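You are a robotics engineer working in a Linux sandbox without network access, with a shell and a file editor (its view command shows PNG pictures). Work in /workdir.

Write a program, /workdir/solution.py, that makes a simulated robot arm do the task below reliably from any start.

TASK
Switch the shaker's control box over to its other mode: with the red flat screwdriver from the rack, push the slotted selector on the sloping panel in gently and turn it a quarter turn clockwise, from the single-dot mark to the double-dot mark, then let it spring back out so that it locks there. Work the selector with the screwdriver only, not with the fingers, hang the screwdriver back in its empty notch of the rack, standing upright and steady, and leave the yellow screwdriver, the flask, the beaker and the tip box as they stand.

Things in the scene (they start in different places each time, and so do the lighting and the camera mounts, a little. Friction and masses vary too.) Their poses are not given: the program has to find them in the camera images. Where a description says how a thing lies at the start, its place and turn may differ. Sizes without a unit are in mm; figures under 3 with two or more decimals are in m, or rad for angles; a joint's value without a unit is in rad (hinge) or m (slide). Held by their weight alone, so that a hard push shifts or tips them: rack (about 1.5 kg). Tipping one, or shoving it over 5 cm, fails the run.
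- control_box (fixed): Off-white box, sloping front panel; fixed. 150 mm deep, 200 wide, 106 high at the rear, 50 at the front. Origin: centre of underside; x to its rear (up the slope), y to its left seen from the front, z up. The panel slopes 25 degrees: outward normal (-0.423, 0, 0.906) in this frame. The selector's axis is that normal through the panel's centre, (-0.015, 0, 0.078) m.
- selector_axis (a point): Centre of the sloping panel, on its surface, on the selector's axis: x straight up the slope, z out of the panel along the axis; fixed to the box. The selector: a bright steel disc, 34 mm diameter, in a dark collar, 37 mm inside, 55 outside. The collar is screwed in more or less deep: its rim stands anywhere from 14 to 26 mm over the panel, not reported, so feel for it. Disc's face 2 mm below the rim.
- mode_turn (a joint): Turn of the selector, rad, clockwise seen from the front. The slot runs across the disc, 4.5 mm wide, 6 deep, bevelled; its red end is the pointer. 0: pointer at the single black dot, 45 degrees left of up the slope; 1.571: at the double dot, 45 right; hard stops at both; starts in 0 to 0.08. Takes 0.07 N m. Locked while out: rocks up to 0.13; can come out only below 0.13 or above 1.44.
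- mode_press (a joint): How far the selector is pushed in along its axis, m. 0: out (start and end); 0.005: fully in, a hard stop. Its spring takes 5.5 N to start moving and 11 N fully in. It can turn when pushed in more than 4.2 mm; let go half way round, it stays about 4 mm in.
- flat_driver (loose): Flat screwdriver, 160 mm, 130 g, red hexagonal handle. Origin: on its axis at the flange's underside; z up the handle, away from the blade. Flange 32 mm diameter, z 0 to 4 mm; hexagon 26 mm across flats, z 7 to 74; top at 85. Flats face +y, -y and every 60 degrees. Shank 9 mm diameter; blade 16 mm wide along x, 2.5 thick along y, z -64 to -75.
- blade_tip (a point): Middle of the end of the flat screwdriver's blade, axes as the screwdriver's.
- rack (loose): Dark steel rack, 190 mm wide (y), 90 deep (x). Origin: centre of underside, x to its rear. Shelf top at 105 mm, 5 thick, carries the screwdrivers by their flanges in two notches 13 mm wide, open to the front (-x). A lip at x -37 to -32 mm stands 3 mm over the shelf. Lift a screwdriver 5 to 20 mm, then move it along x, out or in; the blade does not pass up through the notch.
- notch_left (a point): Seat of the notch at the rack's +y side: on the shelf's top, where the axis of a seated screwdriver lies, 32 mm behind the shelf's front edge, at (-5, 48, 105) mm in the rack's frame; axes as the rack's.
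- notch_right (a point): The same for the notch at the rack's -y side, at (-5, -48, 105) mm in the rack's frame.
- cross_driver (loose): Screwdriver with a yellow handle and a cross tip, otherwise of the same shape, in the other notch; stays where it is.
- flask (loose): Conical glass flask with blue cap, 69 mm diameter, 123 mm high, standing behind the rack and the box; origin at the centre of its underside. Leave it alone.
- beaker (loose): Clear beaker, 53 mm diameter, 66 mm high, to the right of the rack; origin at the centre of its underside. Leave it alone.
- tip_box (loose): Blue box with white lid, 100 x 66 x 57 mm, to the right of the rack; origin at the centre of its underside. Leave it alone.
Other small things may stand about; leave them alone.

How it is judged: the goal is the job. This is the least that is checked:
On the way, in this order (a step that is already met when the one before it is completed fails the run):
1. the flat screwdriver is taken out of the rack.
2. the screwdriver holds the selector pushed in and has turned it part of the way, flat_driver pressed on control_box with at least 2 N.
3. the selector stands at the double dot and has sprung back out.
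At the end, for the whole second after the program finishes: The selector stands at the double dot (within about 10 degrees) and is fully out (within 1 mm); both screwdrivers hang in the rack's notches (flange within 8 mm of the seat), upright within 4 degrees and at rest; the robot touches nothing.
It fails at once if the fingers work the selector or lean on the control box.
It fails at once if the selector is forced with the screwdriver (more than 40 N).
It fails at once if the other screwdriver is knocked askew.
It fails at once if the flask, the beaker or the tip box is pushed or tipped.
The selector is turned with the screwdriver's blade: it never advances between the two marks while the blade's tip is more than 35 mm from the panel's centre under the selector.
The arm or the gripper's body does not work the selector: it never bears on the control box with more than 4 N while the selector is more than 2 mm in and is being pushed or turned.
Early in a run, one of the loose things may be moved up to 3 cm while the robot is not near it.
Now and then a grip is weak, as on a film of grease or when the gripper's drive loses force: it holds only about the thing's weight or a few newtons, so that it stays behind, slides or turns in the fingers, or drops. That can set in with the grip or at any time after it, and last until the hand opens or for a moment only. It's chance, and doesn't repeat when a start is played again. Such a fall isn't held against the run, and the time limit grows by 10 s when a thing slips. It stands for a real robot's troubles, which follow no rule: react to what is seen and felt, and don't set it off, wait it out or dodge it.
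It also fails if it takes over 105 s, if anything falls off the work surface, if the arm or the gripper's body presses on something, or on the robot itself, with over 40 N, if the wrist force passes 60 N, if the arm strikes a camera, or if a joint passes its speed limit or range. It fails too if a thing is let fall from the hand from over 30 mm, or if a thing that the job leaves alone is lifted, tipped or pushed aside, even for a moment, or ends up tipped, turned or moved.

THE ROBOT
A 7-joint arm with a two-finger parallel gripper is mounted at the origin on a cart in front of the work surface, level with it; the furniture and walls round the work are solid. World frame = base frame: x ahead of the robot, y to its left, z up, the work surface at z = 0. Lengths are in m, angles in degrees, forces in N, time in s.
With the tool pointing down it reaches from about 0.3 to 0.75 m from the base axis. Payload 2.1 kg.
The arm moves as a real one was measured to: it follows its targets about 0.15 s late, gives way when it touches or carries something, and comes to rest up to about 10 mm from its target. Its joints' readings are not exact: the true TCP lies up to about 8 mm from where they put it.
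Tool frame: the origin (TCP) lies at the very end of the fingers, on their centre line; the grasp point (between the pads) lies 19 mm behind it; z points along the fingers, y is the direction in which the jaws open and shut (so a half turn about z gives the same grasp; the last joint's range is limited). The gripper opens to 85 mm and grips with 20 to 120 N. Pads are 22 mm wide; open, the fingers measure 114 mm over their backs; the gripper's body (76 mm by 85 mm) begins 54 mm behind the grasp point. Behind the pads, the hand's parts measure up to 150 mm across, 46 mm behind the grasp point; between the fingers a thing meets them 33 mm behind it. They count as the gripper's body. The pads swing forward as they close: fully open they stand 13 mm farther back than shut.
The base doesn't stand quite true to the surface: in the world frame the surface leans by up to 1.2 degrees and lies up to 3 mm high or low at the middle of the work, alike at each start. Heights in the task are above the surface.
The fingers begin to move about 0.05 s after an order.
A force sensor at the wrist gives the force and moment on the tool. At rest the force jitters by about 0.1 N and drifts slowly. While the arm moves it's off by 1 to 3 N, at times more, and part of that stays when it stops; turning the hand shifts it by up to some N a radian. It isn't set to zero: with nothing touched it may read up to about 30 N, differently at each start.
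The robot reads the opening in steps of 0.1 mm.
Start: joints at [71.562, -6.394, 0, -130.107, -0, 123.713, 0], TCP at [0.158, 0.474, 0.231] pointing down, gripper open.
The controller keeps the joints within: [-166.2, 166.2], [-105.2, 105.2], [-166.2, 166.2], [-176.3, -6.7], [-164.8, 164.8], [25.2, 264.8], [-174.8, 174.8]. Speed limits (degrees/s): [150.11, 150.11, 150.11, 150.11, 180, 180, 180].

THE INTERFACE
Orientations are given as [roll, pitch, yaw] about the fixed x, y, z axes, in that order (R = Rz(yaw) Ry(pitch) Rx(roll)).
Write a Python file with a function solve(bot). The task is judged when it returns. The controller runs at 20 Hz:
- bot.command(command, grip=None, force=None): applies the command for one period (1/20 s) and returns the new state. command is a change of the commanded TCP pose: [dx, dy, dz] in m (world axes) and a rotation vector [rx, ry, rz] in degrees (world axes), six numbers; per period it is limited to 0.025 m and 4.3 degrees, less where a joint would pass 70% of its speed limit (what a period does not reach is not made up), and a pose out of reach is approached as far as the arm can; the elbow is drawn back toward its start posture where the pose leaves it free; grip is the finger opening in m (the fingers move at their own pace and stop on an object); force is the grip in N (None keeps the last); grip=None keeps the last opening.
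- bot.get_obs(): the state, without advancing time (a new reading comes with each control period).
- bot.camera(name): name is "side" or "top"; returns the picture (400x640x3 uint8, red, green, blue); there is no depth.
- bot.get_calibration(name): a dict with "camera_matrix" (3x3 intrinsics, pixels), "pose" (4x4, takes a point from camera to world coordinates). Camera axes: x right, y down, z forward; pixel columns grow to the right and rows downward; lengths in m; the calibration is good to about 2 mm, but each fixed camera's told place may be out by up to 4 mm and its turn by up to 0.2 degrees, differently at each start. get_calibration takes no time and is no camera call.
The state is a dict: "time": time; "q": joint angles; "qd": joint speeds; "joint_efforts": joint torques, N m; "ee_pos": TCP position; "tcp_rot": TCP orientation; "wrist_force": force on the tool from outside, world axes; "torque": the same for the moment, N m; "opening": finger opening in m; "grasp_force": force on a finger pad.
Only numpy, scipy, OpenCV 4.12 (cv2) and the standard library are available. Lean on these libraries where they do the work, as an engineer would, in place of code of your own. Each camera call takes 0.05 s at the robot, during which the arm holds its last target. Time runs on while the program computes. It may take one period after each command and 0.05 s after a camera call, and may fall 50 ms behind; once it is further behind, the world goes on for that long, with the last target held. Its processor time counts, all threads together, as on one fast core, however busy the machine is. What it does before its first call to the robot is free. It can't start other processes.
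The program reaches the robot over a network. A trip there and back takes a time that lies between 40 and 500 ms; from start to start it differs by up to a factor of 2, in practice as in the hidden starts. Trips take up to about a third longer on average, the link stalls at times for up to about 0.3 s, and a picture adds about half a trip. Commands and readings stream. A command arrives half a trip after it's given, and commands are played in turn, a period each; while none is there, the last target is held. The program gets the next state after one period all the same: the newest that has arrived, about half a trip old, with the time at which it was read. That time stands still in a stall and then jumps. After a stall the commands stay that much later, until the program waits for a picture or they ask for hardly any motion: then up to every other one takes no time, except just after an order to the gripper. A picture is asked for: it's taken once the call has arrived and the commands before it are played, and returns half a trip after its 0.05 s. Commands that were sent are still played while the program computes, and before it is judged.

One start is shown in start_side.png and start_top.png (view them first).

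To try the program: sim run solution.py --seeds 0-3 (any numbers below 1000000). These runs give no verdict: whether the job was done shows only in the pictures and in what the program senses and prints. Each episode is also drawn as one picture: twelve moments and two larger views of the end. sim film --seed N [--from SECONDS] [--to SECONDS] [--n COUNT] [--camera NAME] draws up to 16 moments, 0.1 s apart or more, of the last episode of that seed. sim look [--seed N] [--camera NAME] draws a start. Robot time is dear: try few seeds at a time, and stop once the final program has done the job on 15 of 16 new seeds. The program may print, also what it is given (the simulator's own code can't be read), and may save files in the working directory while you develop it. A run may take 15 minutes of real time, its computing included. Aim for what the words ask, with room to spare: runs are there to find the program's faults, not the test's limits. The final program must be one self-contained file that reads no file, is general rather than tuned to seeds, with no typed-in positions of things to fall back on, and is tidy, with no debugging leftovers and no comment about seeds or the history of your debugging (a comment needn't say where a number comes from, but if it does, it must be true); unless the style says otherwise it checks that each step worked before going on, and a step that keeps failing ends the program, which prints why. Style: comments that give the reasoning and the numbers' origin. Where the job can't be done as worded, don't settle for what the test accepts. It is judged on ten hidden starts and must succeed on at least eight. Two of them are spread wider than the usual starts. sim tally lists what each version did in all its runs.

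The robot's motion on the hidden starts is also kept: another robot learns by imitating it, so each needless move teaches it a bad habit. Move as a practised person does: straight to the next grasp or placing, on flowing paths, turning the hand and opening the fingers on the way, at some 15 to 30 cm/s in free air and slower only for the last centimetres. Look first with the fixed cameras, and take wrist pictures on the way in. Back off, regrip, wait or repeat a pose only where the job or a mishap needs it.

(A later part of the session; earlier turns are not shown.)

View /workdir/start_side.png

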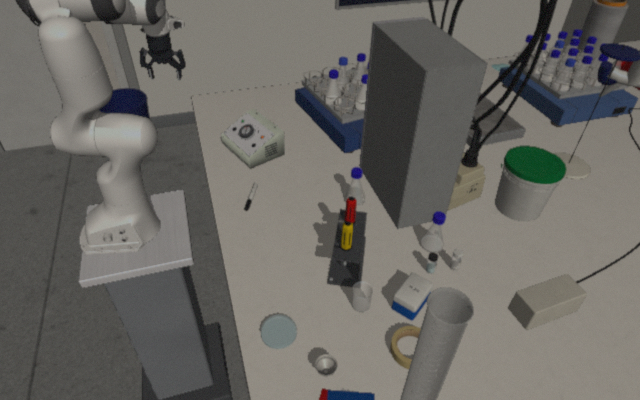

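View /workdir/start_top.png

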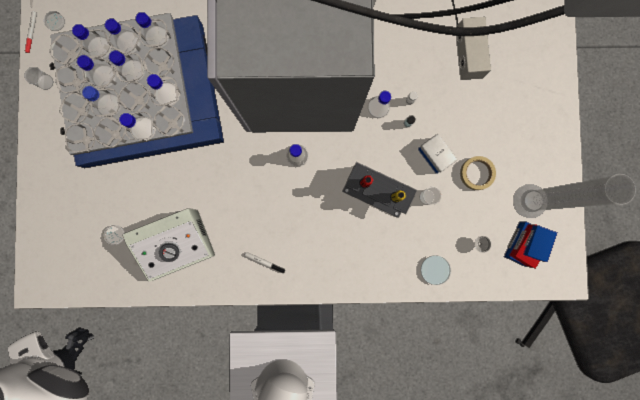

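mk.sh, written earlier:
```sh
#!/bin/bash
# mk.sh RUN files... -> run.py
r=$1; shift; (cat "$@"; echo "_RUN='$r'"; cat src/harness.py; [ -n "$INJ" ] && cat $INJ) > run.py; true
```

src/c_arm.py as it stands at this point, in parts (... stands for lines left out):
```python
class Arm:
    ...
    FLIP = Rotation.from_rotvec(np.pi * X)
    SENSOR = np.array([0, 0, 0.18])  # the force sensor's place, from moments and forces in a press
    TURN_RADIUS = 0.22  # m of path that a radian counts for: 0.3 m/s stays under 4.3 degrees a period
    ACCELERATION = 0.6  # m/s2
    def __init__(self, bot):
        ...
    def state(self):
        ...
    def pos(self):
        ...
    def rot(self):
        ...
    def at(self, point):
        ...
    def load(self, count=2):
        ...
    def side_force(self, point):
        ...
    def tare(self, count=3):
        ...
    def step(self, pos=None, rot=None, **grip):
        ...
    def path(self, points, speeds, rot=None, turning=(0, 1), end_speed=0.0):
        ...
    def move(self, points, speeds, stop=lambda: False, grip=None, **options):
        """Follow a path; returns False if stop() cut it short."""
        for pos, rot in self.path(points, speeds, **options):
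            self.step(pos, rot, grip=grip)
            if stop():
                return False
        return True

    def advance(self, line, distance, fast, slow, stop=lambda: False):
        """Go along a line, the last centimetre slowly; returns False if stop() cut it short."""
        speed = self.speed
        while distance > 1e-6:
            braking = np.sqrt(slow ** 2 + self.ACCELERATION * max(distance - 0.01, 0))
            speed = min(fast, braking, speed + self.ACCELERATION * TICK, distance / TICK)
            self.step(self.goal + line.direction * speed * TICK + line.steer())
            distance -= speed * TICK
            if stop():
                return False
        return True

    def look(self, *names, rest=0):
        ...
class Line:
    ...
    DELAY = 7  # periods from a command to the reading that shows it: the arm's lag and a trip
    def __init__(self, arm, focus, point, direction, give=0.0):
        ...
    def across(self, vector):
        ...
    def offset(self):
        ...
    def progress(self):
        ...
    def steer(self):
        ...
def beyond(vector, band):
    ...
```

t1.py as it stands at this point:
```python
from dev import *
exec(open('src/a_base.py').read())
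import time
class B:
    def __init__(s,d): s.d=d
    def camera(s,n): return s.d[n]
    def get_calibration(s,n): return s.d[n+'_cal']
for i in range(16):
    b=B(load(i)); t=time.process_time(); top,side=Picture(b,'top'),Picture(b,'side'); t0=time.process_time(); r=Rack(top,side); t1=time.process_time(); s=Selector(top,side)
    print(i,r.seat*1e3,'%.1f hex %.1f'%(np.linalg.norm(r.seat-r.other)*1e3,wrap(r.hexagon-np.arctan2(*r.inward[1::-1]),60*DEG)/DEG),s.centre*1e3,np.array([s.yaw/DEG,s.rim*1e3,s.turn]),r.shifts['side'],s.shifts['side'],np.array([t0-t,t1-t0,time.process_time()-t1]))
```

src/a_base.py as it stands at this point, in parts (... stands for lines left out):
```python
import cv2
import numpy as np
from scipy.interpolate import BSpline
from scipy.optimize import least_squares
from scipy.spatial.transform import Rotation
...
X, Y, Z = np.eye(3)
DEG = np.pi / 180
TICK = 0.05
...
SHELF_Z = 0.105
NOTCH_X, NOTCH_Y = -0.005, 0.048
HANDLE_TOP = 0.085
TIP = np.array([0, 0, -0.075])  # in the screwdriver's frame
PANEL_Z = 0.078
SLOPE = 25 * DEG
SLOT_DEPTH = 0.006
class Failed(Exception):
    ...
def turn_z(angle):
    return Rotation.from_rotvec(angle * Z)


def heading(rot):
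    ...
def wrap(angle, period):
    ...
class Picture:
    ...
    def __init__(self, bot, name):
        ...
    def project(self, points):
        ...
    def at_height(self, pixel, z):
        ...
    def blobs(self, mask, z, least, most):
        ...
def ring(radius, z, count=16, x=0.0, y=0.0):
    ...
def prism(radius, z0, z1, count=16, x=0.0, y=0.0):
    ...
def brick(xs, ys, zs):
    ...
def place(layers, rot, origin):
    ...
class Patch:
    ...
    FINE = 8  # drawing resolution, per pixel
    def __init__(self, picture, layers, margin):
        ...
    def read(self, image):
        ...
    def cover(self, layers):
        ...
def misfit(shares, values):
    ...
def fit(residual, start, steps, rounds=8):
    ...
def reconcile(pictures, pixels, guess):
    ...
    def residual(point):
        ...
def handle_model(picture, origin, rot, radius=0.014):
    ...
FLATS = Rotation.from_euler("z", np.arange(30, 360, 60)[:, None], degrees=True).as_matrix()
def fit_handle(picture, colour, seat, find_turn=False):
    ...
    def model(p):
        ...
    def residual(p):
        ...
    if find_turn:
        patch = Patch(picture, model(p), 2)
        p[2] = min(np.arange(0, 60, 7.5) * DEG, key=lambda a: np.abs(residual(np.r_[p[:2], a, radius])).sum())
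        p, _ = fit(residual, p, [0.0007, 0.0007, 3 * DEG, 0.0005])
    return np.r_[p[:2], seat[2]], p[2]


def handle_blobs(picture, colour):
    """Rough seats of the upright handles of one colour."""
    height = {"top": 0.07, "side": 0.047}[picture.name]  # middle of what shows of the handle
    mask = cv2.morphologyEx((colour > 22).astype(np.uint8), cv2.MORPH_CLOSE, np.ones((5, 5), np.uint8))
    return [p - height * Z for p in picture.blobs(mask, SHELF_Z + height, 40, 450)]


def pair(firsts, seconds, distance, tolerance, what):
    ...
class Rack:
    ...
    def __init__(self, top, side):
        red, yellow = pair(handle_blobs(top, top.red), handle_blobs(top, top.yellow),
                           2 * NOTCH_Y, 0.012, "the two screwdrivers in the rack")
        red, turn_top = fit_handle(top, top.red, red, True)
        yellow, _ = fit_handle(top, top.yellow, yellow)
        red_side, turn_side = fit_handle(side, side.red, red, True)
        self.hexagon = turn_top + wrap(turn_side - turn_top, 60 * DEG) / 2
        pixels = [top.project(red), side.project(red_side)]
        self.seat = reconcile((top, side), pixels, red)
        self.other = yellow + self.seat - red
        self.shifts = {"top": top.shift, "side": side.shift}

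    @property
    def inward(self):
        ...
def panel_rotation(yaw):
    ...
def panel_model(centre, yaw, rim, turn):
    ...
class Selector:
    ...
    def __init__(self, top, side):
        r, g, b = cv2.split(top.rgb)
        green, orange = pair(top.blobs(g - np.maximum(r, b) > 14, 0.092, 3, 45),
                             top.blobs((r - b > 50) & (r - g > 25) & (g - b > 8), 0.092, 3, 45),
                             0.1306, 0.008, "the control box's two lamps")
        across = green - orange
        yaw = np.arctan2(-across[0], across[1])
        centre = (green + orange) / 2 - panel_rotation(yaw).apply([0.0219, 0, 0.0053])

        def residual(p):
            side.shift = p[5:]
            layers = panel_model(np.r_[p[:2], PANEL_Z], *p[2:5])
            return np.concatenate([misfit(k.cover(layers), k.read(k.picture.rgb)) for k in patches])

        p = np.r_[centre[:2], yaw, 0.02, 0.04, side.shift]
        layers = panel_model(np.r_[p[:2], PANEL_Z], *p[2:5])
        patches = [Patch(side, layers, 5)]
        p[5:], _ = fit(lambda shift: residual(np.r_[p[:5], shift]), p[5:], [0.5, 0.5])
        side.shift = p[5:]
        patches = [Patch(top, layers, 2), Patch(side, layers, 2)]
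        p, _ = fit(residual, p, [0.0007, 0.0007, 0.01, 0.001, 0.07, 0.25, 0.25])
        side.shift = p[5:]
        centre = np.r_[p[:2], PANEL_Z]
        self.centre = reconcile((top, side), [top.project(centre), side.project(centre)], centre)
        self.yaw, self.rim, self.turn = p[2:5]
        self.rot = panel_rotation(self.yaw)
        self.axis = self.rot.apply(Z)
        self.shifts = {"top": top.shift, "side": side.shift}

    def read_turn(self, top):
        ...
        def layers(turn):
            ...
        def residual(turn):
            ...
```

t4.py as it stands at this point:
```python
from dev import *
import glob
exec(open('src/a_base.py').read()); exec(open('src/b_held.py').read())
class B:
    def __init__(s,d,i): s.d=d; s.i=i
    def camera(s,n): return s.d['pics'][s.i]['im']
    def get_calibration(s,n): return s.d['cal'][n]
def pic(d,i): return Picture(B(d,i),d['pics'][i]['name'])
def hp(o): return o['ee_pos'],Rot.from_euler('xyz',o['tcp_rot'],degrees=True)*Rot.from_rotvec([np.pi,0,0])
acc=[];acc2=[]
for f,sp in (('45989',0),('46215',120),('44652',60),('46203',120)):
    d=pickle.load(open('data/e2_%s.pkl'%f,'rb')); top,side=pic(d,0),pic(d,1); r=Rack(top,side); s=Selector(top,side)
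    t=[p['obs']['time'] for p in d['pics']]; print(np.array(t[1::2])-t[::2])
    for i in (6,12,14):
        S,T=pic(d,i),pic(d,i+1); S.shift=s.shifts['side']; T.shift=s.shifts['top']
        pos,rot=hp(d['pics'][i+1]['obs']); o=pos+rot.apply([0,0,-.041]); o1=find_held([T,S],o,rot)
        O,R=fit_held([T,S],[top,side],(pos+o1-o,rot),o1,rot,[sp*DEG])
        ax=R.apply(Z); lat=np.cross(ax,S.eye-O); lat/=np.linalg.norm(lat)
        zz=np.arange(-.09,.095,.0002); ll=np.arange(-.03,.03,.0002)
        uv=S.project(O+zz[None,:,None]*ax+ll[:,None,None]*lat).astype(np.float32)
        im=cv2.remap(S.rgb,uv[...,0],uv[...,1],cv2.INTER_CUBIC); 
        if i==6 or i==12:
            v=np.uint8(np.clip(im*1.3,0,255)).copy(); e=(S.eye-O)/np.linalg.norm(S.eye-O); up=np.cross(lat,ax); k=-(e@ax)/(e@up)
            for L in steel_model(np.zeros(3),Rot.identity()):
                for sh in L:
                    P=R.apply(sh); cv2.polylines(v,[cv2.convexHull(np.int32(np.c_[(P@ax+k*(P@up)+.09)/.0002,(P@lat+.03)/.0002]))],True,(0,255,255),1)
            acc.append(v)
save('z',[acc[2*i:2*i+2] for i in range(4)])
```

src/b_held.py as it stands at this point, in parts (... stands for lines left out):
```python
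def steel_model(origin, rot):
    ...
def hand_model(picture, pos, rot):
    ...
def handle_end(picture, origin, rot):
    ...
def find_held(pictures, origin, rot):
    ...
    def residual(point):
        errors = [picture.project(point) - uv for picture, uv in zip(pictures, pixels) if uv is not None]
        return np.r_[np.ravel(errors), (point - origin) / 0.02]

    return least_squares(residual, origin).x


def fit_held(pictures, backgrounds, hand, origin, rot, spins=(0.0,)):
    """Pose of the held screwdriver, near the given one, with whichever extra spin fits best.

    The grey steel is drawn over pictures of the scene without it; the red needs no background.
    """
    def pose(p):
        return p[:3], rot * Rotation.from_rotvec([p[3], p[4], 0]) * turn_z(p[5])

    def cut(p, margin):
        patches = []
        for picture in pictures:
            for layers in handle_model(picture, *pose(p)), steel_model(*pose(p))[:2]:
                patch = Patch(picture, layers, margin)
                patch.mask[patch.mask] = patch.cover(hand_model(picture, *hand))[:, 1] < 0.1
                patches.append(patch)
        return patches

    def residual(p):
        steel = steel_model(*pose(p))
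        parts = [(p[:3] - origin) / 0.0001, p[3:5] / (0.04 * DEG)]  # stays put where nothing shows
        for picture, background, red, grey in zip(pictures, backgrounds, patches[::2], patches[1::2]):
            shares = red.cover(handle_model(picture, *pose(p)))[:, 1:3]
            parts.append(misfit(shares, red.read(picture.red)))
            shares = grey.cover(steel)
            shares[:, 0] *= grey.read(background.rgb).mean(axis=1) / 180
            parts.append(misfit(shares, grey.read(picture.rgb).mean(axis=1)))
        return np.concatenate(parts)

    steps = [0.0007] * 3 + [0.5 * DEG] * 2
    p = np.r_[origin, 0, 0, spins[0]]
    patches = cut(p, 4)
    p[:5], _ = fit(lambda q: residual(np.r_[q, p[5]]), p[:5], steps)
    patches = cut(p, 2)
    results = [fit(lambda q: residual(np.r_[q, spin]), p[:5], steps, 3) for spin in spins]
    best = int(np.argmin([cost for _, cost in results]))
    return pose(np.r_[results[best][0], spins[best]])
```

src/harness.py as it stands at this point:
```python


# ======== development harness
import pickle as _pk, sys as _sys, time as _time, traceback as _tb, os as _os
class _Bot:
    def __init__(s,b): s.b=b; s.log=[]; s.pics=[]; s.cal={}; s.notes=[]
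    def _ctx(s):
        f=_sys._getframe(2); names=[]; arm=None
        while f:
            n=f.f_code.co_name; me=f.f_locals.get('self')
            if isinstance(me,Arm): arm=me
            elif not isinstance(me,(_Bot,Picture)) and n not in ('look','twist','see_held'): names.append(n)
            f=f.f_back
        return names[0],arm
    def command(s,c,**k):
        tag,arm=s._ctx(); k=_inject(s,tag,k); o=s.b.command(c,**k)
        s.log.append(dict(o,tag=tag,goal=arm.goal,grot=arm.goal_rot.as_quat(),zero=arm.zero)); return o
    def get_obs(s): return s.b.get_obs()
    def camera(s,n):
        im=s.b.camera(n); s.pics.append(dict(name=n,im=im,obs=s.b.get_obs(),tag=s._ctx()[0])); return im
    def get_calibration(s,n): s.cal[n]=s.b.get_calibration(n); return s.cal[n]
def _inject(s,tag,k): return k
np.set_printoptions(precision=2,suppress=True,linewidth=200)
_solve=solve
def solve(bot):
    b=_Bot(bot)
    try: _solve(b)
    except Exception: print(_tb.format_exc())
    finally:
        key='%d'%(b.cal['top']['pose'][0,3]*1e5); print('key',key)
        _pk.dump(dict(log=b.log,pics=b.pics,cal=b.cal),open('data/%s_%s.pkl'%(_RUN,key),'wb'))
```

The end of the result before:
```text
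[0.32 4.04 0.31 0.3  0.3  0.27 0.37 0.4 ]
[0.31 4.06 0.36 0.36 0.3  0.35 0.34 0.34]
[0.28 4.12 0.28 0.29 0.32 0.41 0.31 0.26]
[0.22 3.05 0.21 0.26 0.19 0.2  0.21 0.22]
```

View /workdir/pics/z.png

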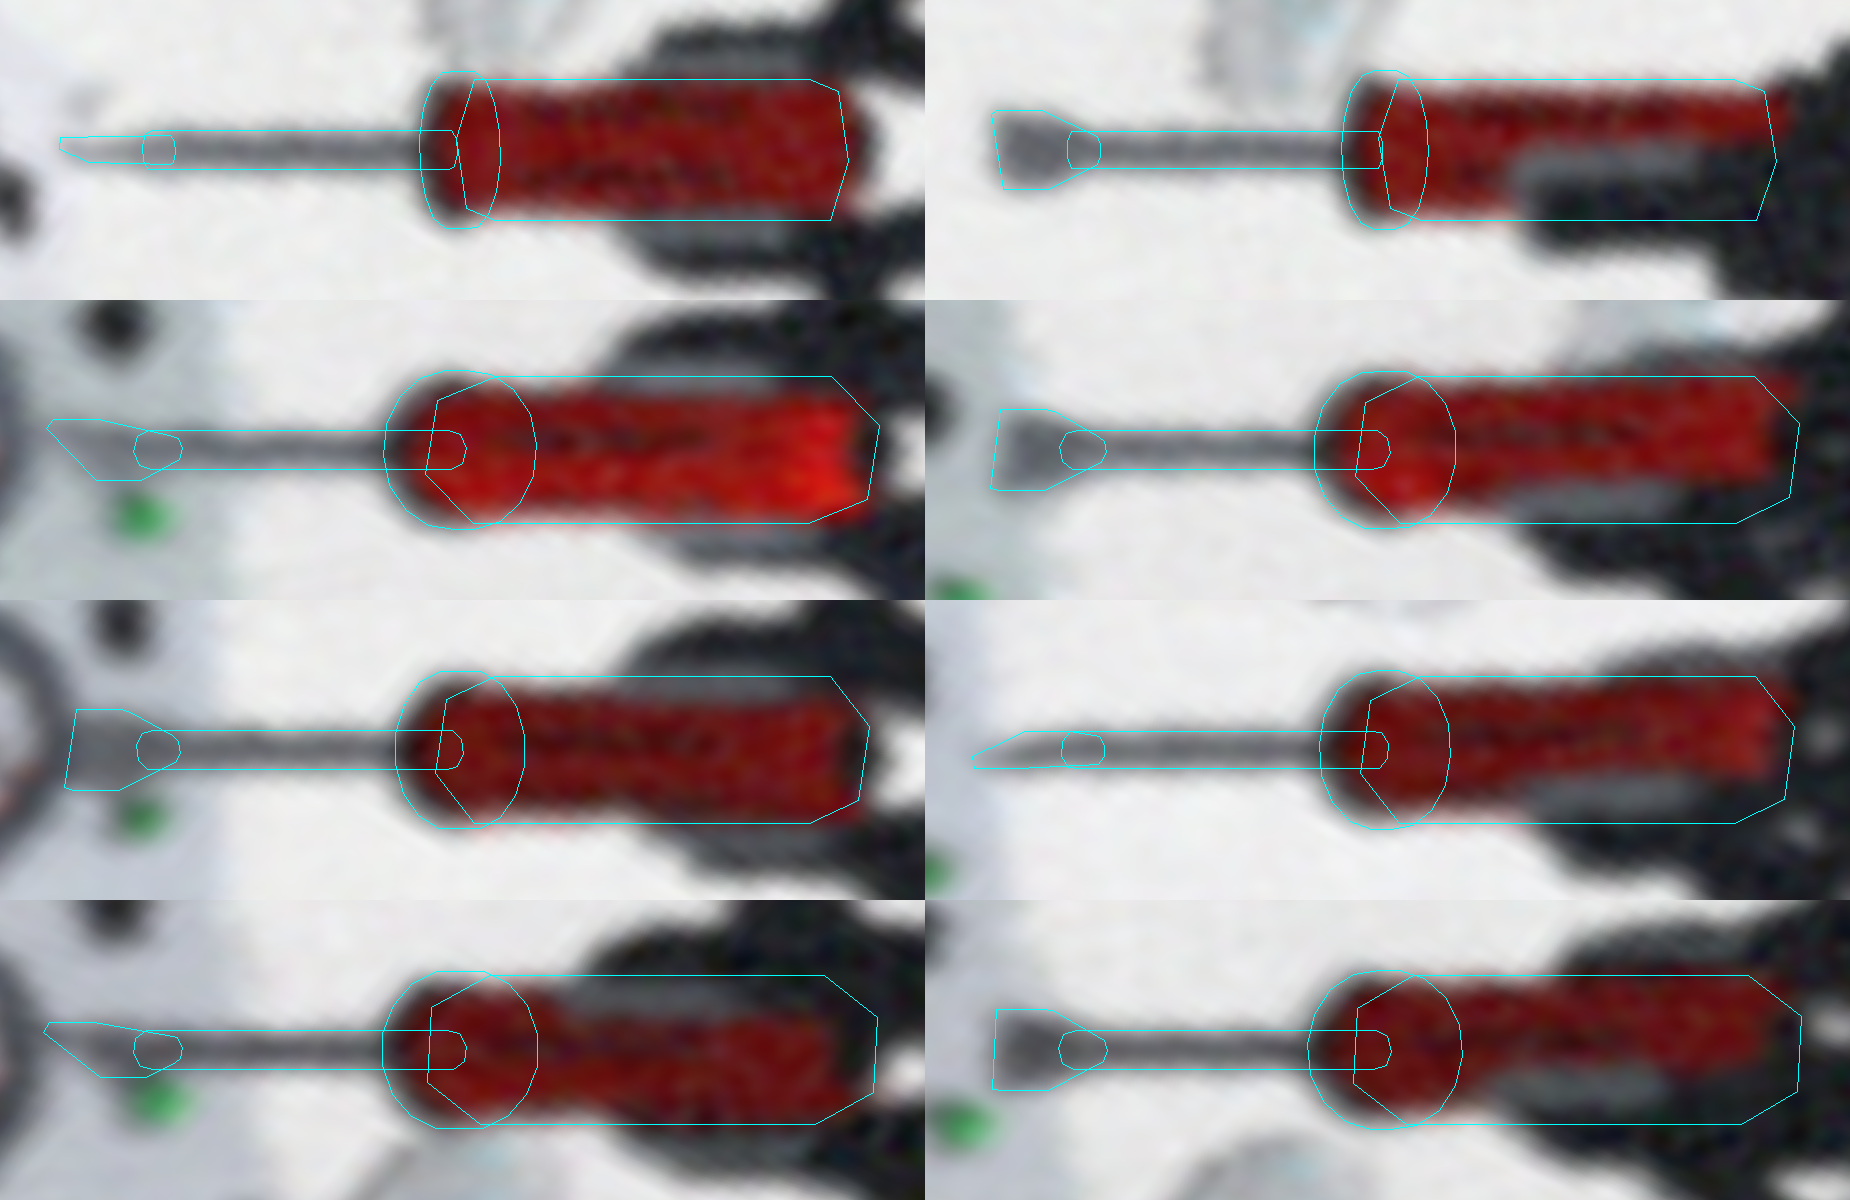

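```bash
cd /workdir; python3 - <<'E'
s=open('src/c_arm.py').read()
a=s.index('    def advance('); 
s=s[:a]+'''    def approach(self, focus, target, direction, speed, end_speed, **options):
        """From rest, bring a point of the hand to a target, arriving along the given direction.

        The move is measured from the readings, not from the last goal: that takes out the error
        that friction has left, which stays much the same while the hand keeps its direction.
        """
        gap = target - self.at(focus)
        along = (gap @ direction) * direction
        points = [self.goal + gap - part * along for part in (0.75, 0.3, 0)]
        return self.move(points, [speed, speed, max(speed / 2, end_speed)], end_speed=end_speed, **options)

    def feel(self, velocity, until, seconds, turn=None, **grip):
        """Move by feel, at velocity(), until until() holds; returns False if the time runs out."""
        for _ in range(round(seconds / TICK)):
            if until():
                return True
            pos, rot = self.goal + velocity() * TICK, self.goal_rot
            self.step(*(turn(pos) if turn else (pos, rot)), **grip)
            # While the link stalls nothing is felt, so the hand waits.
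            for _ in range(8):
                if self.state["time"] - self.states[-3]["time"] > 0.02:
                    break
                self.step()
        return until()

    def measured_speed(self):
        then, now = self.states[-4], self.state
        return np.linalg.norm(now["ee_pos"] - then["ee_pos"]) / max(now["time"] - then["time"], 0.01)

    def look(self, *names, rest=0):
        """Pictures, after rest periods for the lagging arm to come to a stand."""
        for _ in range(rest):
            self.step()
        pictures = [Picture(self.bot, name) for name in names]
        self.states += [self.bot.get_obs()]
        self.speed = 0.0
        return pictures


class Line:
    """A straight line on which a point of the hand is to stay during a slow move.

    Joint friction leaves the hand some 5 mm off its target, to a side that depends on how it
    came. Only the error across the line is steered out: that keeps the joints running one way,
    and a joint that reverses sticks for several mm.
    """

    # How much of a command, sent 1, 2, ... periods ago, cannot show in the readings yet:
    # all of it for a trip over the link, then less and less as the arm's lag of 0.15 s passes.
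    PENDING = np.minimum(1, np.exp((4 - np.arange(14)) / 3))

    def __init__(self, arm, focus, point, direction):
        self.arm, self.focus, self.point, self.direction = arm, focus, point, direction
        self.sent = np.zeros((len(self.PENDING), 3))

    def across(self, vector):
        return vector - (vector @ self.direction) * self.direction

    def offset(self):
        return self.across(self.arm.at(self.focus) - self.point)

    def progress(self):
        """How far the focus is past the line's point."""
        return (self.arm.at(self.focus) - self.point) @ self.direction

    def steer(self):
        """Velocity back to the line. At speed the error is only lag, and is left alone."""
        error = -self.offset() - self.PENDING @ self.sent * TICK
        velocity = 4 * error * np.clip((0.055 - self.arm.measured_speed()) / 0.02, 0, 1)
        velocity -= beyond(velocity, 0.015)
        self.sent = np.vstack([velocity, self.sent[:-1]])
        return velocity

    def give(self):
        """Velocity that yields to a sideways push; a higher gain rings with the link's delay."""
        return 0.0018 * beyond(self.across(self.arm.side_force(self.focus)), 0.3)

    def follow(self):
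        """Steer along a line that itself yields, so that the shank finds its way past an edge."""
        self.point = self.point + 1.5 * self.give() * TICK
        return self.steer()


def beyond(value, band):
    """The part of a number or a vector that exceeds a dead band."""
    return value * max(0.0, 1 - band / (np.linalg.norm(value) + 1e-12))
'''
open('src/c_arm.py','w').write(s)

s=open('src/a_base.py').read()
s=s.replace('''        self.shifts = {"top": top.shift, "side": side.shift}

    @property
    def inward(self):''','''        self.handle = self.seat  # where the red one stands: after a regrip, not quite in its seat
        self.shifts = {"top": top.shift, "side": side.shift}

    def find_again(self, side):
        """Follow the red handle in a side picture; returns how far it has moved."""
        places = [p for p in handle_blobs(side, side.red, self.seat[2]) if np.linalg.norm(p - self.seat) < 0.07]
        if not places:
            raise Failed("cannot see the red screwdriver in the rack")
        before = self.handle
        self.handle, self.hexagon = fit_handle(side, side.red, min(places, key=lambda p: np.linalg.norm(p - before)), True)
        return np.linalg.norm(self.handle - before)

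    def shift_with_handle(self, side):
        """The whole rack has moved. Its new turn is the one that puts the yellow handle in its place."""
        options = self.handle + turn_z(np.arange(-30, 30.1, 0.5)[:, None] * DEG).apply(self.other - self.seat)
        middles = options[:, None] + np.linspace(0.01, 0.06, 6)[:, None] * Z
        pixels = side.project(middles).astype(np.float32)
        yellow = cv2.remap(cv2.GaussianBlur(side.yellow, (0, 0), 3), pixels[..., 0], pixels[..., 1], cv2.INTER_LINEAR)
        self.seat, self.other = self.handle, options[np.argmax(yellow.sum(axis=1))]

    @property
    def inward(self):''')
s=s.replace('''def handle_blobs(picture, colour):''','''def handle_blobs(picture, colour, shelf=SHELF_Z):''').replace("picture.blobs(mask, SHELF_Z + height","picture.blobs(mask, shelf + height")
s=s.replace("return Rotation.from_rotvec(angle * Z)","return Rotation.from_rotvec(angle * Z)")
open('src/a_base.py','w').write(s)

s=open('src/b_held.py').read()
s=s.replace('''    p = np.r_[origin, 0, 0, spins[0]]
    patches = cut(p, 4)
''','''    # A weak grip lets the screwdriver swing between the pads, about the hand's y axis.
    options = [np.r_[origin, 0, tilt, spins[0]] for tilt in tilts]
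    patches = cut(options, 3)
    p = min(options, key=lambda q: np.abs(residual(q)[5:]).sum())
    start = p.copy()
    patches = cut([p], 4)
''').replace("patches = cut(p, 2)","patches = cut([p], 2)")
s=s.replace('''    def cut(p, margin):
        patches = []
        for picture in pictures:
            for layers in handle_model(picture, *pose(p)), steel_model(*pose(p))[:2]:
                patch''','''    def cut(options, margin):
        patches = []
        for picture in pictures:
            reds = [layer for p in options for layer in handle_model(picture, *pose(p))]
            greys = [layer for p in options for layer in steel_model(*pose(p))[:2]]
            for layers in reds, greys:
                patch''')
s=s.replace("spins=(0.0,)):","tilts, spins):").replace("return p[:3], rot * Rotation.from_rotvec([p[3], p[4], 0]) * turn_z(p[5])","return p[:3], hand[1] * Rotation.from_rotvec([p[3], p[4], 0]) * turn_z(p[5])")
s=s.replace("hand, origin, rot, tilts","hand, origin, tilts").replace("p[3:5] / (0.04 * DEG)]","(p[3:5] - start[3:5]) / (0.04 * DEG)]").replace("    patches = cut(options, 3)\n","    start = options[0]\n    patches = cut(options, 3)\n")
s=s.replace("    return pose(np.r_[results[best][0], spins[best]])","    print('   spin costs', np.round([c-results[best][1] for _,c in results]), round(results[best][1])) #DBG\n    p = np.r_[results[best][0], spins[best]]\n    return p[:3], p[3:5], p[5]")
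open('src/b_held.py','w').write(s)
E
cat > src/d_job.py <<'E'


# ---------------------------------------------------------------- the job

GRASP_Z = 0.043  # finger ends over the flange: pads on the flats, handle's top 10 mm short of the palm
HOVER_Z = HANDLE_TOP + 0.04  # from here the fingers hide neither the handle nor each other's way down
OPEN = 0.064  # 17 mm to spare on each side of the handle
GRIP_FORCE = 80
TCP = np.zeros(3)
PADS = np.array([0, 0, 0.017])  # middle of the pads' hold on the handle, in the hand's frame
SHANK = -GRASP_Z * Z  # where the shank meets the shelf, in the hand's frame
STANDOFF = 0.075  # tip over the panel for a look: both cameras then see it clear of the collar


class Dropped(Exception):
    """The screwdriver is no longer in the hand."""


class Held:
    """Where the blade is, from the joints' readings and the looks at the selector.

    The tip lies at pos + rot * tip + bias: tip is fixed in the hand, and bias (the joints' error
    against the cameras) is fixed in the room. A Kalman filter tells them apart as the hand turns.
    """

    def __init__(self):
        self.tilt, self.spin = np.zeros(2), None
        self.slide = 0.0
        self.tip, self.bias = SHANK + TIP, np.zeros(3)
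        self.covariance = np.diag([0.005, 0.0007, 0.003, 0.005, 0.005, 0.005]) ** 2

    @property
    def rot(self):
        """The screwdriver's frame in the hand's."""
        return Rotation.from_rotvec(np.r_[self.tilt, 0]) * turn_z(self.spin or 0)

    def see(self, arm, pictures, backgrounds):
        """Take in a look; returns whether the screwdriver has shifted since the last one."""
        first = self.spin is None
        rot = arm.rot * self.rot
        expected = arm.at(self.tip) + self.bias - rot.apply(TIP)
        origin = find_held(pictures, expected, rot)
        if origin is None:
            raise Dropped
        # The pads lie on two flats, so the blade points one of three ways.
        spins = np.array([0, 60, 120]) * DEG if first else [self.spin]
        tilts = self.tilt[1] + np.arange(-42, 43, 6) * DEG if np.linalg.norm(origin - expected) > 0.009 else [self.tilt[1]]
        hand = arm.pos + self.bias + beyond(origin - expected, 0) * (len(tilts) == 1), arm.rot
        origin, tilt, self.spin = fit_held(pictures, backgrounds, hand, origin, tilts, spins)
        tip = origin + (arm.rot * Rotation.from_rotvec(np.r_[tilt, 0])).apply(TIP)
        slide = arm.rot.inv().apply(origin - arm.pos) - PADS
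        slide = slide @ Rotation.from_rotvec(np.r_[tilt, 0]).apply(Z) + GRASP_Z + PADS[2]
        shifted = not first and (abs(tilt[1] - self.tilt[1]) > 4 * DEG or abs(slide - self.slide) > 0.005)
        print('  look tilt', tilt/DEG, 'spin', self.spin/DEG, 'slide %.1f'%(slide*1e3), 'scan', len(tilts), 'shifted', shifted, end=' ') #DBG
        if first or shifted:
            self.tilt, self.slide = tilt, slide
            self.tip = PADS + self.rot.apply(SHANK + TIP - PADS + beyond(slide, 0.005) * Z)
            self.covariance[:3] = self.covariance[:, :3] = 0
            self.covariance[:3, :3] = np.diag([0.005, 0.0007, 0.003]) ** 2
        sensitivity = np.hstack([arm.rot.as_matrix(), np.eye(3)])
        self.covariance += 0.0007 ** 2 * np.diag([0, 0, 0, 1, 1, 1])
        spread = sensitivity @ self.covariance @ sensitivity.T + 0.0005 ** 2 * np.eye(3)
        gain = self.covariance @ sensitivity.T @ np.linalg.inv(spread)
        change = gain @ (tip - arm.at(self.tip) - self.bias)
        print('innov', arm.rot.inv().apply(tip - arm.at(self.tip) - self.bias)*1e3, end=' ') #DBG
        self.tip, self.bias = self.tip + change[:3], self.bias + change[3:]
        self.covariance -= gain @ sensitivity @ self.covariance
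        print('tip', self.tip*1e3, 'bias', self.bias*1e3) #DBG
        return shifted

    @property
    def usable(self):
        """Whether it still lies well enough in the fingers to push and turn with."""
        return abs(self.tilt[1]) < 7 * DEG and -0.012 < self.slide < 0.02


class Job:
    def __init__(self, bot):
        self.arm = Arm(bot)
        self.backgrounds = self.arm.look("top", "side")
        self.rack = Rack(*self.backgrounds)
        self.selector = Selector(*self.backgrounds)
        self.switched = False
        print('rack', self.rack.seat*1e3, np.arctan2(*self.rack.inward[1::-1])//DEG, 'left' if self.rack.seat[1]>self.rack.other[1] else 'right', 'box', self.selector.centre*1e3, self.selector.yaw//DEG, 'rim %.1f turn %.2f'%(self.selector.rim*1e3, self.selector.turn)) #DBG

    def run(self):
        self.reach()
        for _ in range(3):
            self.pick()
            self.carry()
            self.switch()
            self.bring_back()
            self.hang()
            if self.switched:
                print('DONE') #DBG
                return
        raise Failed("the selector did not reach the double dot with any of three grips")

    def look(self, where, *names, rest=0):
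        pictures = self.arm.look(*names, rest=rest)
        for picture in pictures:
            picture.shift = where.shifts[picture.name]
        return pictures

    def check_held(self):
        if self.arm.state["opening"] < 0.015:
            raise Dropped
        return False

    # ---- taking the screwdriver

    def grasp_rotation(self):
        """Pads on the pair of flats that lets the side camera see between the fingers."""
        sight = self.rack.handle - self.backgrounds[1].eye
        view = np.arctan2(sight[1], sight[0])
        return turn_z(view + wrap(self.rack.hexagon - view, 60 * DEG))

    def reach(self):
        """Go over the handle, and see that it is still where it was."""
        arm, rack = self.arm, self.rack
        hover = rack.seat + HOVER_Z * Z
        middle = (arm.goal + hover) / 2 * [1.15, 1.15, 0] + 0.29 * Z  # bowed away from the base
        arm.move([middle, hover + 0.05 * Z, hover], [0.3, 0.3, 0.15], rot=self.grasp_rotation(), turning=(0, 0.8), grip=OPEN)
        self.side, = self.look(rack, "side", rest=4)
        seen = rack.handle, rack.hexagon
        moved = rack.find_again(self.side)
        print('moved %.1f'%(moved*1e3), 'hex change %.1f'%(wrap(rack.hexagon-seen[1],60*DEG)/DEG)) #DBG
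        if moved > 0.003:
            rack.shift_with_handle(self.side)
            print('NEW rack', self.rack.seat*1e3, np.arctan2(*self.rack.inward[1::-1])//DEG) #DBG
        else:
            rack.handle, rack.hexagon = seen  # two cameras are better than one

    def pick(self):
        for _ in range(3):
            if self.grasp() and self.lift():
                self.held = Held()
                return
            self.let_go()
        raise Failed("the screwdriver stays behind in the rack")

    def grasp(self):
        """Close on the flats; returns whether the opening shows that the pads lie on them."""
        arm, rack = self.arm, self.rack
        rot = self.grasp_rotation()
        rot = arm.goal_rot * turn_z(wrap(heading(rot) - heading(arm.goal_rot), 60 * DEG))
        arm.tare(1)
        if not arm.approach(TCP, rack.handle + GRASP_Z * Z, -Z, 0.16, 0, rot=rot, turning=(0, 0.6), stop=lambda: arm.load()[2] > 10):
            return False
        # Close lightly at first and yield, so that the handle is not dragged off its seat.
        for opening in np.linspace(OPEN, 0.034, 6)[1:]:
            arm.step(grip=opening, force=20)
        arm.tare(1)
        line = Line(arm, SHANK, arm.at(SHANK), Z)
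        arm.feel(line.give, lambda: arm.states[-3]["grasp_force"] > 10 or arm.state["opening"] < 0.02, 0.8, grip=0)
        opening = arm.state["opening"]
        print('closed', opening, arm.load(), (arm.pos-rack.handle-GRASP_Z*Z)*1e3) #DBG
        if not 0.023 < opening < 0.0272:  # 26 mm on the flats; 27.2 is 5 degrees off them
            return False
        arm.feel(line.give, lambda: False, 0.15, force=GRIP_FORCE)
        self.hang_rot = arm.goal_rot
        self.grasp_tilt = arm.rot.inv().apply(Z)[0]
        self.seat_by_joints = arm.at(SHANK) + rack.seat - rack.handle
        return True

    def lift(self):
        """Raise the flange over the lip; returns whether the side camera saw the handle come along."""
        arm = self.arm
        # The joints reverse here and lose 6 mm of the rise; that also presses the shank to the
        # notch's end, so the lift leans outward.
        start = arm.goal
        arm.move([start + 0.019 * Z - 0.005 * self.rack.inward], [0.08])
        side, = self.look(self.rack, "side", rest=3)
        rise = handle_rise(self.side, side, self.rack.handle)
        print('lift', (arm.at(SHANK)-self.seat_by_joints)*1e3, 'seen %.1f'%(rise*1e3), arm.load(1), arm.state['opening']) #DBG
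        if rise > 0.005:
            return True
        arm.move([start], [0.05])
        return False

    def let_go(self):
        """Open, rise off the handle, and see how it stands."""
        arm = self.arm
        for opening in np.linspace(0.027, OPEN, 8):
            arm.step(grip=opening, force=20)
        arm.move([np.r_[arm.goal[:2], self.rack.seat[2] + HOVER_Z + 0.005]], [0.2])
        self.side, = self.look(self.rack, "side", rest=3)
        self.rack.find_again(self.side)
        print('let go', (self.rack.handle-self.rack.seat)*1e3) #DBG

    def arc(self, front, over):
        """Corners of the way between the rack's front and a place over the selector.

        The blade passes over the shelf and the box, and over the yellow handle only if that
        stands in the way.
        """
        run, other = (over - front)[:2], (self.rack.other - front)[:2]
        miss = np.linalg.norm(other - run * np.clip(other @ run / (run @ run), 0, 1))
        height = 0.365 if miss < 0.075 else 0.3
        axis = self.selector.axis
        return [np.r_[front[:2], height], over + axis * max(0.04, (height - 0.02 - over[2]) / axis[2])]

    def carry(self):
        arm, selector, out = self.arm, self.selector, -self.rack.inward
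        # At this turn of the hand neither its fingers nor its camera hide the handle.
        rot = selector.rot * turn_z(105 * DEG)
        over = selector.centre + selector.axis * (STANDOFF + GRASP_Z - TIP[2])
        front = arm.goal + 0.055 * out
        points = [arm.goal + 0.03 * out, front, *self.arc(front, over), over]
        arm.move(points, [0.07, 0.12, 0.3, 0.3, 0.15], rot=rot, turning=(0.5, 0.92), stop=self.check_held)

    # ---- working the selector

    def survey(self):
        self.check_held()
        pictures = self.look(self.selector, "top", "side", rest=6)
        return pictures[0], self.held.see(self.arm, pictures, self.backgrounds)

    def switch(self):
        """Work the selector while this grip serves."""
        self.survey()
        for _ in range(3):
            if not self.held.usable or not self.aim():
                return
            if self.insert():
                self.press()
                self.turn()
            sprang = self.withdraw()
            top, shifted = self.survey()
            self.selector.turn = self.selector.read_turn(top)
            print('turn now %.3f'%self.selector.turn, 'sprang', sprang) #DBG
            self.switched = self.selector.turn > 1.47
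            if self.switched or shifted:
                return

    def blade_turn(self, rot):
        """The turn of the selector at which its slot would be in line with the blade, modulo pi."""
        return 45 * DEG - heading(self.selector.rot.inv() * rot * self.held.rot)

    def aim(self):
        """Bring the blade in line with the slot; returns whether the grip still serves."""
        arm, selector = self.arm, self.selector
        swing = wrap(selector.turn - self.blade_turn(arm.rot), np.pi)  # clockwise, as the last joint counts
        if arm.state["q"][6] + swing / DEG < -165:
            swing += np.pi
        elif arm.state["q"][6] + swing / DEG > 60:  # the quarter turn is still to come
            swing -= np.pi
        print('swing %.1f q7 %.0f'%(swing/DEG, arm.state['q'][6])) #DBG
        if abs(swing) > 15 * DEG:
            # The tip is not on the hand's axis, so it takes a second look after turning.
            for part in np.diff(np.linspace(0, swing, 2 + int(abs(swing) > 170 * DEG))):
                arm.move([arm.goal], [0.29], rot=Rotation.from_rotvec(-part * selector.axis) * arm.goal_rot)
            self.survey()
        return self.held.usable

    def push(self):
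        return self.arm.load()[:3] @ self.selector.axis

    def depth(self):
        """How far the tip is below the disc's face, less what the push has sunk the disc."""
        return self.line.progress() - np.clip((self.push() - 5.5) / 1100, 0, 0.005)

    def lean(self, force):
        """Velocity along the axis towards a given push; the arm yields about 1 mm per N."""
        return self.line.direction * np.clip(0.0015 * (force - self.push()), -0.01, 0.01)

    def insert(self):
        """Set the blade into the slot; returns whether it is in."""
        arm, selector, held = self.arm, self.selector, self.held
        self.line = line = Line(arm, held.tip, selector.face - held.bias, -selector.axis)
        swing = wrap(selector.turn - self.blade_turn(arm.rot), np.pi)
        rot = Rotation.from_rotvec(-swing * selector.axis) * arm.goal_rot
        arm.approach(held.tip, line.point + 0.012 * selector.axis, line.direction, 0.12, 0.02, rot=rot)

        def close_in():
            # The further off the line, the slower, so that the steering is done before the touch.
            return line.steer() + line.direction * np.interp(np.linalg.norm(line.offset()), [0.001, 0.003], [0.016, 0.006])

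        arm.feel(close_in, lambda: line.progress() > -0.007, 2)
        arm.tare()
        if not arm.feel(close_in, lambda: self.push() > 2 or line.progress() > 0.035, 6) or self.push() < 2:
            return False
        self.slot = slot = selector.rot * turn_z(45 * DEG - selector.turn)
        print('touch depth %.1f'%(self.depth()*1e3), slot.inv().apply(line.offset())*1e3, 'push %.1f'%self.push()) #DBG
        return self.find_slot(slot.apply(Y))

    def find_slot(self, across):
        """If the blade stands on the face, slide it to and fro across the slot until it drops in."""
        arm, line = self.arm, self.line
        landing = self.depth()

        def dropped():
            return self.depth() > min(landing + 0.0035, 0.0035)

        if arm.feel(lambda: line.steer() + self.lean(3.5), dropped, 0.4):
            return True
        centre, walls = line.point, []
        first = -np.sign(line.offset() @ across)
        for reach in first * np.array([0.003, -0.003, 0.006, -0.006]):
            line.point = centre + reach * across

            def blocked():
                return -np.sign(reach) * arm.side_force(line.focus) @ across > 3

            arm.feel(lambda: line.steer() + self.lean(3.5), lambda: dropped() or blocked() or abs(line.offset() @ across) < 0.0008, 2.5)
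            print('  sweep', reach, 'depth %.1f'%(self.depth()*1e3), self.slot.inv().apply(line.offset()+line.point-centre)*1e3, self.slot.inv().apply(arm.side_force(line.focus)), self.push()) #DBG
            walls.append(blocked())
            if dropped() or walls[-2:] == [True, True]:  # a wall on either side: it was in all along
                return True
        return False

    def press(self):
        arm, line = self.arm, self.line
        # 11 N takes the selector to its stop; what is still on its way adds about 3 N.
        arm.feel(lambda: line.give() + 0.011 * line.direction, lambda: self.push() > 10, 5)
        print('pressed %.1f depth %.1f'%(self.push(), line.progress()*1e3), self.slot.inv().apply(line.offset())*1e3, arm.side_force(line.focus)) #DBG

    def about_tip(self, pos, angle):
        """The hand's pose turned clockwise about the blade."""
        arm = self.arm
        rot = Rotation.from_rotvec(-angle * self.selector.axis) * arm.goal_rot
        return pos + arm.goal_rot.apply(self.held.tip) - rot.apply(self.held.tip), rot

    def turn(self):
        arm, line = self.arm, self.line
        start = self.selector.turn + wrap(self.blade_turn(arm.rot) - self.selector.turn, np.pi)
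        left = 90 * DEG + PLAY - start
        rate, torques = 0.0, []

        def twist(pos):
            nonlocal left, rate
            rate = min(45 * DEG, rate + 60 * DEG * TICK, np.sqrt((8 * DEG) ** 2 + 120 * DEG * max(left - 2 * DEG, 0)))
            left -= rate * TICK
            torques.append(arm.load()[3:] @ arm.rot.apply(Z))
            return self.about_tip(pos, rate * TICK)

        def at_stop():
            return left <= 0 or left < 12 * DEG and torques[-1] - np.median(torques[-12:]) > 0.07

        arm.feel(lambda: line.give() + self.lean(14), at_stop, 6, turn=twist)
        arm.feel(lambda: line.give() + self.lean(14), lambda: False, 0.15)
        print('turned left %.1f'%(left/DEG), 'depth %.1f'%(line.progress()*1e3), 'push %.1f'%self.push(), np.round(torques[::4],2)) #DBG

    def withdraw(self):
        """Let the selector come out; returns whether its spring was felt to follow the blade."""
        arm, line, axis = self.arm, self.line, self.selector.axis
        bottom, followed = line.progress(), [0.0]

        def ease():
            if self.push() > 4:
                followed.append(bottom - line.progress())
            return line.give() + 0.025 * axis

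        # Turning back by half the play frees the blade without taking the selector along.
        arm.feel(ease, lambda: False, 0.3, turn=lambda pos: self.about_tip(pos, -PLAY / 2 / 6))
        arm.feel(ease, lambda: line.progress() < max(bottom - 0.007, 0.002), 2.5)
        print('followed %.1f'%(max(followed)*1e3)) #DBG
        over = self.selector.centre + STANDOFF * axis - self.held.bias - arm.goal_rot.apply(self.held.tip)
        arm.move([arm.goal + 0.015 * axis, over], [0.1, 0.15])
        return max(followed) > 0.003

    # ---- hanging it back

    def bring_back(self):
        """Carry the screwdriver, upright, to just in front of its notch."""
        arm, held, inward = self.arm, self.held, self.rack.inward
        # Tilts read up to 2 degrees off, and slides hold the joints' error; more than that is a slip.
        tilt = held.tilt[1] - self.grasp_tilt
        swing = Rotation.from_rotvec((tilt if abs(tilt) > 3 * DEG else 0) * Y)
        self.shank = PADS + swing.apply(SHANK - PADS + beyond(held.slide - 0.003, 0.004) * Z)
        rot = self.hang_rot * swing.inv()
        end = self.seat_by_joints + 0.017 * Z - 0.052 * inward - rot.apply(self.shank)
        front = end - 0.02 * inward
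        points = [*self.arc(front, arm.goal)[::-1], front, end]
        arm.move(points, [0.3, 0.3, 0.2, 0.04], rot=rot, turning=(0, 0.65), end_speed=0.015, stop=self.check_held)

    def hang(self):
        if not self.enter_notch():
            raise Failed("the shank does not go into its notch")
        arm = self.arm
        line = Line(arm, self.shank, self.line.point * [1, 1, 0] + self.seat_by_joints * Z, -Z)
        arm.tare()
        arm.feel(lambda: line.follow() - 0.03 * Z, lambda: arm.load()[2] > 2 or line.progress() > 0.02, 3)
        print('down', line.progress()*1e3, line.offset()*1e3, arm.load()) #DBG
        self.let_go()

    def enter_notch(self):
        """Slide the shank in, gently: 5 N against the shelf can tip the rack."""
        arm, inward = self.arm, self.rack.inward
        sideways = np.cross(Z, inward)
        target = self.seat_by_joints - 0.002 * inward
        arm.feel(lambda: 0.008 * inward, lambda: arm.measured_speed() < 0.03, 0.8)
        height = np.clip(arm.at(self.shank)[2] - target[2], 0.012, 0.02)
        arm.tare()
        for shift in np.array([0, 1, -1, 2, -2]) * 0.005:
            self.line = line = Line(arm, self.shank, target + height * Z + shift * sideways, inward)

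            def slide():
                # Slow at the mouth, 36 mm before the seat, and slower still while off the line.
                speed = np.interp(line.progress(), [-0.036, -0.03, -0.016, -0.006], [0.014, 0.035, 0.035, 0.012])
                aligned = np.interp(abs(line.offset() @ sideways), [0.001, 0.003], [1, 0.15])
                return line.follow() + speed * aligned * inward

            def blocked():
                return arm.side_force(self.shank) @ inward < -1.8

            arm.feel(slide, lambda: blocked() or line.progress() > -0.004, 8)
            print('in', shift, 'h %.1f'%(height*1e3), 'prog %.1f'%(line.progress()*1e3), line.offset()*1e3, (line.point-target)@sideways*1e3, arm.side_force(self.shank)) #DBG
            if line.progress() > -0.009:
                return True
            arm.move([arm.goal - 0.016 * inward], [0.08])
            arm.feel(lambda: 0 * Z, lambda: False, 0.4)
            self.check_held()
        return False


PLAY = 11.5 * DEG


def handle_rise(before, after, seat):
    """How far the red handle has risen between two side pictures, by whichever end shows it."""
    rises = []
    for picture in before, after:
        patch = Patch(picture, handle_model(picture, seat, Rotation.identity()), 9)
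        rows = np.nonzero((picture.red[patch.window] > 18) & patch.mask)[0]
        if len(rows) < 30:
            return 0.0
        rises.append(np.array([rows[rows <= np.percentile(rows, 10)].mean(), rows[rows >= np.percentile(rows, 90)].mean()]))
    scale = (before.project(seat) - before.project(seat + 0.01 * Z))[1] / 0.01
    print('   rise ends', (rises[0] - rises[1]) / scale*1e3) #DBG
    return np.max(rises[0] - rises[1]) / scale


def solve(bot):
    try:
        Job(bot).run()
    except Failed as reason:
        print("Stopped:", reason)
E
cat >> src/a_base.py <<'E'

    @property
    def face(self):
        """Centre of the disc's face. Left between the marks, the disc stays 4 mm in."""
        # Touch finds the face 2.5 mm higher, on average, than the pictures of the collar put it.
        height = self.rim - 0.002 + 0.0025 - 0.004 * (0.2 < self.turn < 1.44)
        return self.centre + height * self.axis
E
sed -i "s/n not in ('look','twist','see_held')/n not in ('look','twist','survey')/" src/harness.py
./mk.sh r2 src/a_base.py src/b_held.py src/c_arm.py src/d_job.py; sim run run.py --seeds 0-3
```

```text
seed 0: ran (37.03 s, 0.44 s of it while the program computed)
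  peaks (forces smoothed over 0.04 s; joint_speed as a share of its limit): {'wrist_N': 20.32, 'joint_speed': 0.54}
  printed:
    rack [ 524.24 -231.03  107.35] -1.0 right box [491.66 161.41  75.3 ] -23.0 rim 18.9 turn 0.05
    moved 2.1 hex change -0.2
    closed 0.025802000000000002 [-0.57  0.21  2.49 -0.03  0.2  -0.  ] [ 1.4  -0.26  0.92]
       rise ends [16.61 16.16]
    lift [ 3.39 -1.12 17.22] seen 16.6 [ 0.09 -0.06 -1.01 -0.07  0.07  0.  ] 0.025536000000000003
       spin costs [    0. 10060. 12703.] 22461
      look tilt [1.42 2.72] spin 0.0 slide 6.4 scan 15 shifted False innov [-6.15  1.06  5.33] tip [  -9.37    3.33 -115.06] bias [-2.85 -2.3   3.53]
    swing 63.3 q7 -48
       spin costs [0.] 10481
      look tilt [1.11 3.22] spin 0.0 slide 5.8 scan 1 shifted False innov [-2.13 -1.14 -0.53] tip [  -9.51    2.53 -115.13] bias [-4.15 -3.06  2.78]
    touch depth 5.5 [-0.04 -0.15  0.  ] push 2.0
    pressed 10.3 depth 15.8 [ 4.4 -0.2  0. ] [-1.65 -0.25 -0.59]
    turned left -0.4 depth 15.8 push 14.5 [0.01 0.02 0.02 0.03 0.03 0.11 0.18 0.18 0.18 0.15 0.16 0.15 0.16 0.18 0.17]
    followed 5.5
       spin costs [0.] 14703
      look tilt [-1.28  2.78] spin 0.0 slide 8.8 scan 1 shifted False innov [-6.73 -3.75  2.87] tip [ -11.08    0.55 -114.08] bias [-6.48  0.85  2.18]
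    turn now 1.577 sprang True
    in 0.0 h 14.6 prog -3.7 [-0.02 -3.42 -0.65] 4.342199445450563 [-0.81  3.02 -0.01]
    down 4.91499633624802 [-1.48  6.85  0.  ] [ 0.49 -2.05  2.06 -0.7  -0.17 -0.01]
    let go [-3.32 -1.22  0.  ]
    DONE
    key 45989
seed 1: ran (29.46 s, 0.48 s of it while the program computed)
  peaks (forces smoothed over 0.04 s; joint_speed as a share of its limit): {'wrist_N': 20.82, 'joint_speed': 0.34}
  printed:
    rack [ 558.71 -120.84  104.81] -9.0 left box [506.19 128.52  73.89] 12.0 rim 20.8 turn 0.09
    moved 0.8 hex change 0.7
    closed 0.025802000000000002 [-0.42 -0.84  1.8  -0.14  0.12 -0.01] [ 1.49 -0.7   0.53]
       rise ends [13.36 12.89]
    lift [ 5.09 -0.95 17.03] seen 13.4 [-0.3  -2.69  1.22 -0.66  0.09 -0.02] 0.025004000000000002
       spin costs [2986. 4958.    0.] 14829
      look tilt [ 0.41 -0.25] spin 119.99999999999999 slide 5.0 scan 1 shifted False innov [0.32 1.8  4.97] tip [   0.74    0.99 -116.71] bias [-2.91 -0.92  2.65]
    swing 5.5 q7 -102
    touch depth 6.8 [0.34 0.61 0.  ] push 2.5
    pressed 10.1 depth 11.4 [0.51 0.54 0.  ] [-2.53 -0.65 -1.14]
    turned left -0.3 depth 12.0 push 13.1 [ 0.   -0.   -0.   -0.    0.02  0.03  0.03  0.01  0.   -0.01 -0.03 -0.04 -0.05 -0.07 -0.09]
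    followed 5.1
       spin costs [0.] 10025
      look tilt [0.14 0.81] spin 119.99999999999999 slide 5.2 scan 1 shifted False innov [-7.07  0.98  0.37] tip [  -3.13   -0.39 -116.42] bias [-6.25  0.63  1.29]
    turn now 1.585 sprang True
    in 0.0 h 16.6 prog -2.5 [-0.05 -0.35 -0.49] 0.0 [-0.25  0.09 -0.01]
    down -0.0359681853692867 [-0.53 -0.01  0.  ] [ 0.21 -0.46  2.07 -0.2   0.06 -0.  ]
    let go [-6.71  1.02  0.  ]
    DONE
    key 46215
seed 2: ran (33.93 s, 0.4 s of it while the program computed)
  peaks (forces smoothed over 0.04 s; joint_speed as a share of its limit): {'wrist_N': 21.04, 'joint_speed': 0.35}
  printed:
    rack [ 473.41 -115.07  108.29] 0.0 right box [492.54 233.17  77.23] 11.0 rim 25.2 turn 0.03
    moved 0.8 hex change 3.2
    closed 0.025935 [ 0.18  0.04  1.53 -0.04 -0.09 -0.  ] [ 1.4  -0.91  4.22]
       rise ends [ 8.38 10.66]
    lift [ 4.22 -1.62 10.91] seen 10.7 [ 0.13  0.03 -0.75  0.01  0.08 -0.  ] 0.025004000000000002
       spin costs [5083.    0. 4544.] 12588
      look tilt [-0.62  0.72] spin 59.99999999999999 slide 0.3 scan 1 shifted False innov [-3.45  1.45  0.3 ] tip [  -3.39   -1.44 -117.9 ] bias [-0.5  -2.18 -0.16]
    swing -58.2 q7 -84
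       spin costs [0.] 15703
      look tilt [-0.03  0.02] spin 59.99999999999999 slide -0.3 scan 1 shifted False innov [ 0.9 -0.6 -0.6] tip [  -3.48   -1.78 -117.86] bias [-1.04 -1.87 -0.91]
    touch depth 7.6 [ 0.08 -0.09  0.  ] push 2.4
    pressed 11.2 depth 12.8 [ 0.76 -0.9   0.  ] [-3.   -0.51 -1.38]
    turned left -0.3 depth 13.0 push 14.5 [-0.   -0.01 -0.01  0.    0.01  0.02  0.05  0.04  0.03  0.   -0.01 -0.02 -0.03 -0.05 -0.06 -0.09]
    followed 4.8
       spin costs [0.] 15143
      look tilt [0.03 0.03] spin 59.99999999999999 slide -0.6 scan 1 shifted False innov [ 0.78  0.61 -0.54] tip [  -3.42   -1.49 -117.77] bias [-0.93 -1.2  -1.34]
    turn now 1.530 sprang True
    in 0.0 h 15.1 prog -2.3 [ 0.   -0.52 -0.2 ] 0.0 [-0.17  0.04  0.  ]
    down -0.1994742520895626 [ 4.58 -0.21  0.  ] [-1.62  0.96  8.53  0.23  0.59 -0.01]
    let go [-1.06  0.99 -0.  ]
    DONE
    key 44652
seed 3: ran (28.54 s, 0.29 s of it while the program computed)
  peaks (forces smoothed over 0.04 s; joint_speed as a share of its limit): {'wrist_N': 20.82, 'joint_speed': 0.27}
  printed:
    rack [ 491.35 -166.77  106.91] -5.0 right box [424.68 200.81  74.65] 21.0 rim 22.2 turn 0.05
    moved 2.2 hex change 0.6
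    closed 0.025935 [ 0.24 -0.25  1.39 -0.07 -0.01 -0.  ] [ 1.4  -1.57  1.09]
       rise ends [16.08 13.62]
    lift [ 2.72  0.95 15.52] seen 16.1 [-0.81 -0.54  0.06 -0.18  0.34 -0.  ] 0.025004000000000002
       spin costs [5006. 7325.    0.] 21820
      look tilt [-0.52 -0.31] spin 119.99999999999999 slide 7.2 scan 1 shifted False innov [-2.37  6.13  4.93] tip [  -0.45   -1.08 -114.55] bias [-4.97 -4.89  1.17]
    swing 3.7 q7 -104
    touch depth 4.5 [-0.05  0.14 -0.  ] push 2.1
    pressed 11.0 depth 9.6 [ 0.04  0.08 -0.  ] [-2.82 -1.15 -1.35]
    turned left -0.4 depth 9.8 push 10.6 [0.01 0.01 0.01 0.02 0.04 0.08 0.09 0.07 0.06 0.06 0.06 0.06 0.06 0.05 0.04]
    followed 4.7
       spin costs [0.] 11820
      look tilt [-0.39  0.75] spin 119.99999999999999 slide 4.5 scan 1 shifted False innov [ 2.93 -2.09 -2.68] tip [   1.87   -0.93 -114.79] bias [-2.73 -6.27 -0.06]
    turn now 1.587 sprang True
    in 0.0 h 16.6 prog -2.6 [-0.06 -0.67 -0.48] 0.0 [-0.21  0.12 -0.  ]
    down -0.30307121437531115 [-1.79  0.4   0.  ] [-1.45  1.06  7.66  0.18  0.36 -0.01]
    let go [-4.83 -0.91 -0.  ]
    DONE
    key 46203
seed 0 drawn, picture: /workdir/pics/film_30_0.png
seed 1 drawn, picture: /workdir/pics/film_30_1.png
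seed 2 drawn, picture: /workdir/pics/film_30_2.png
seed 3 drawn, picture: /workdir/pics/film_30_3.png
4 run
```

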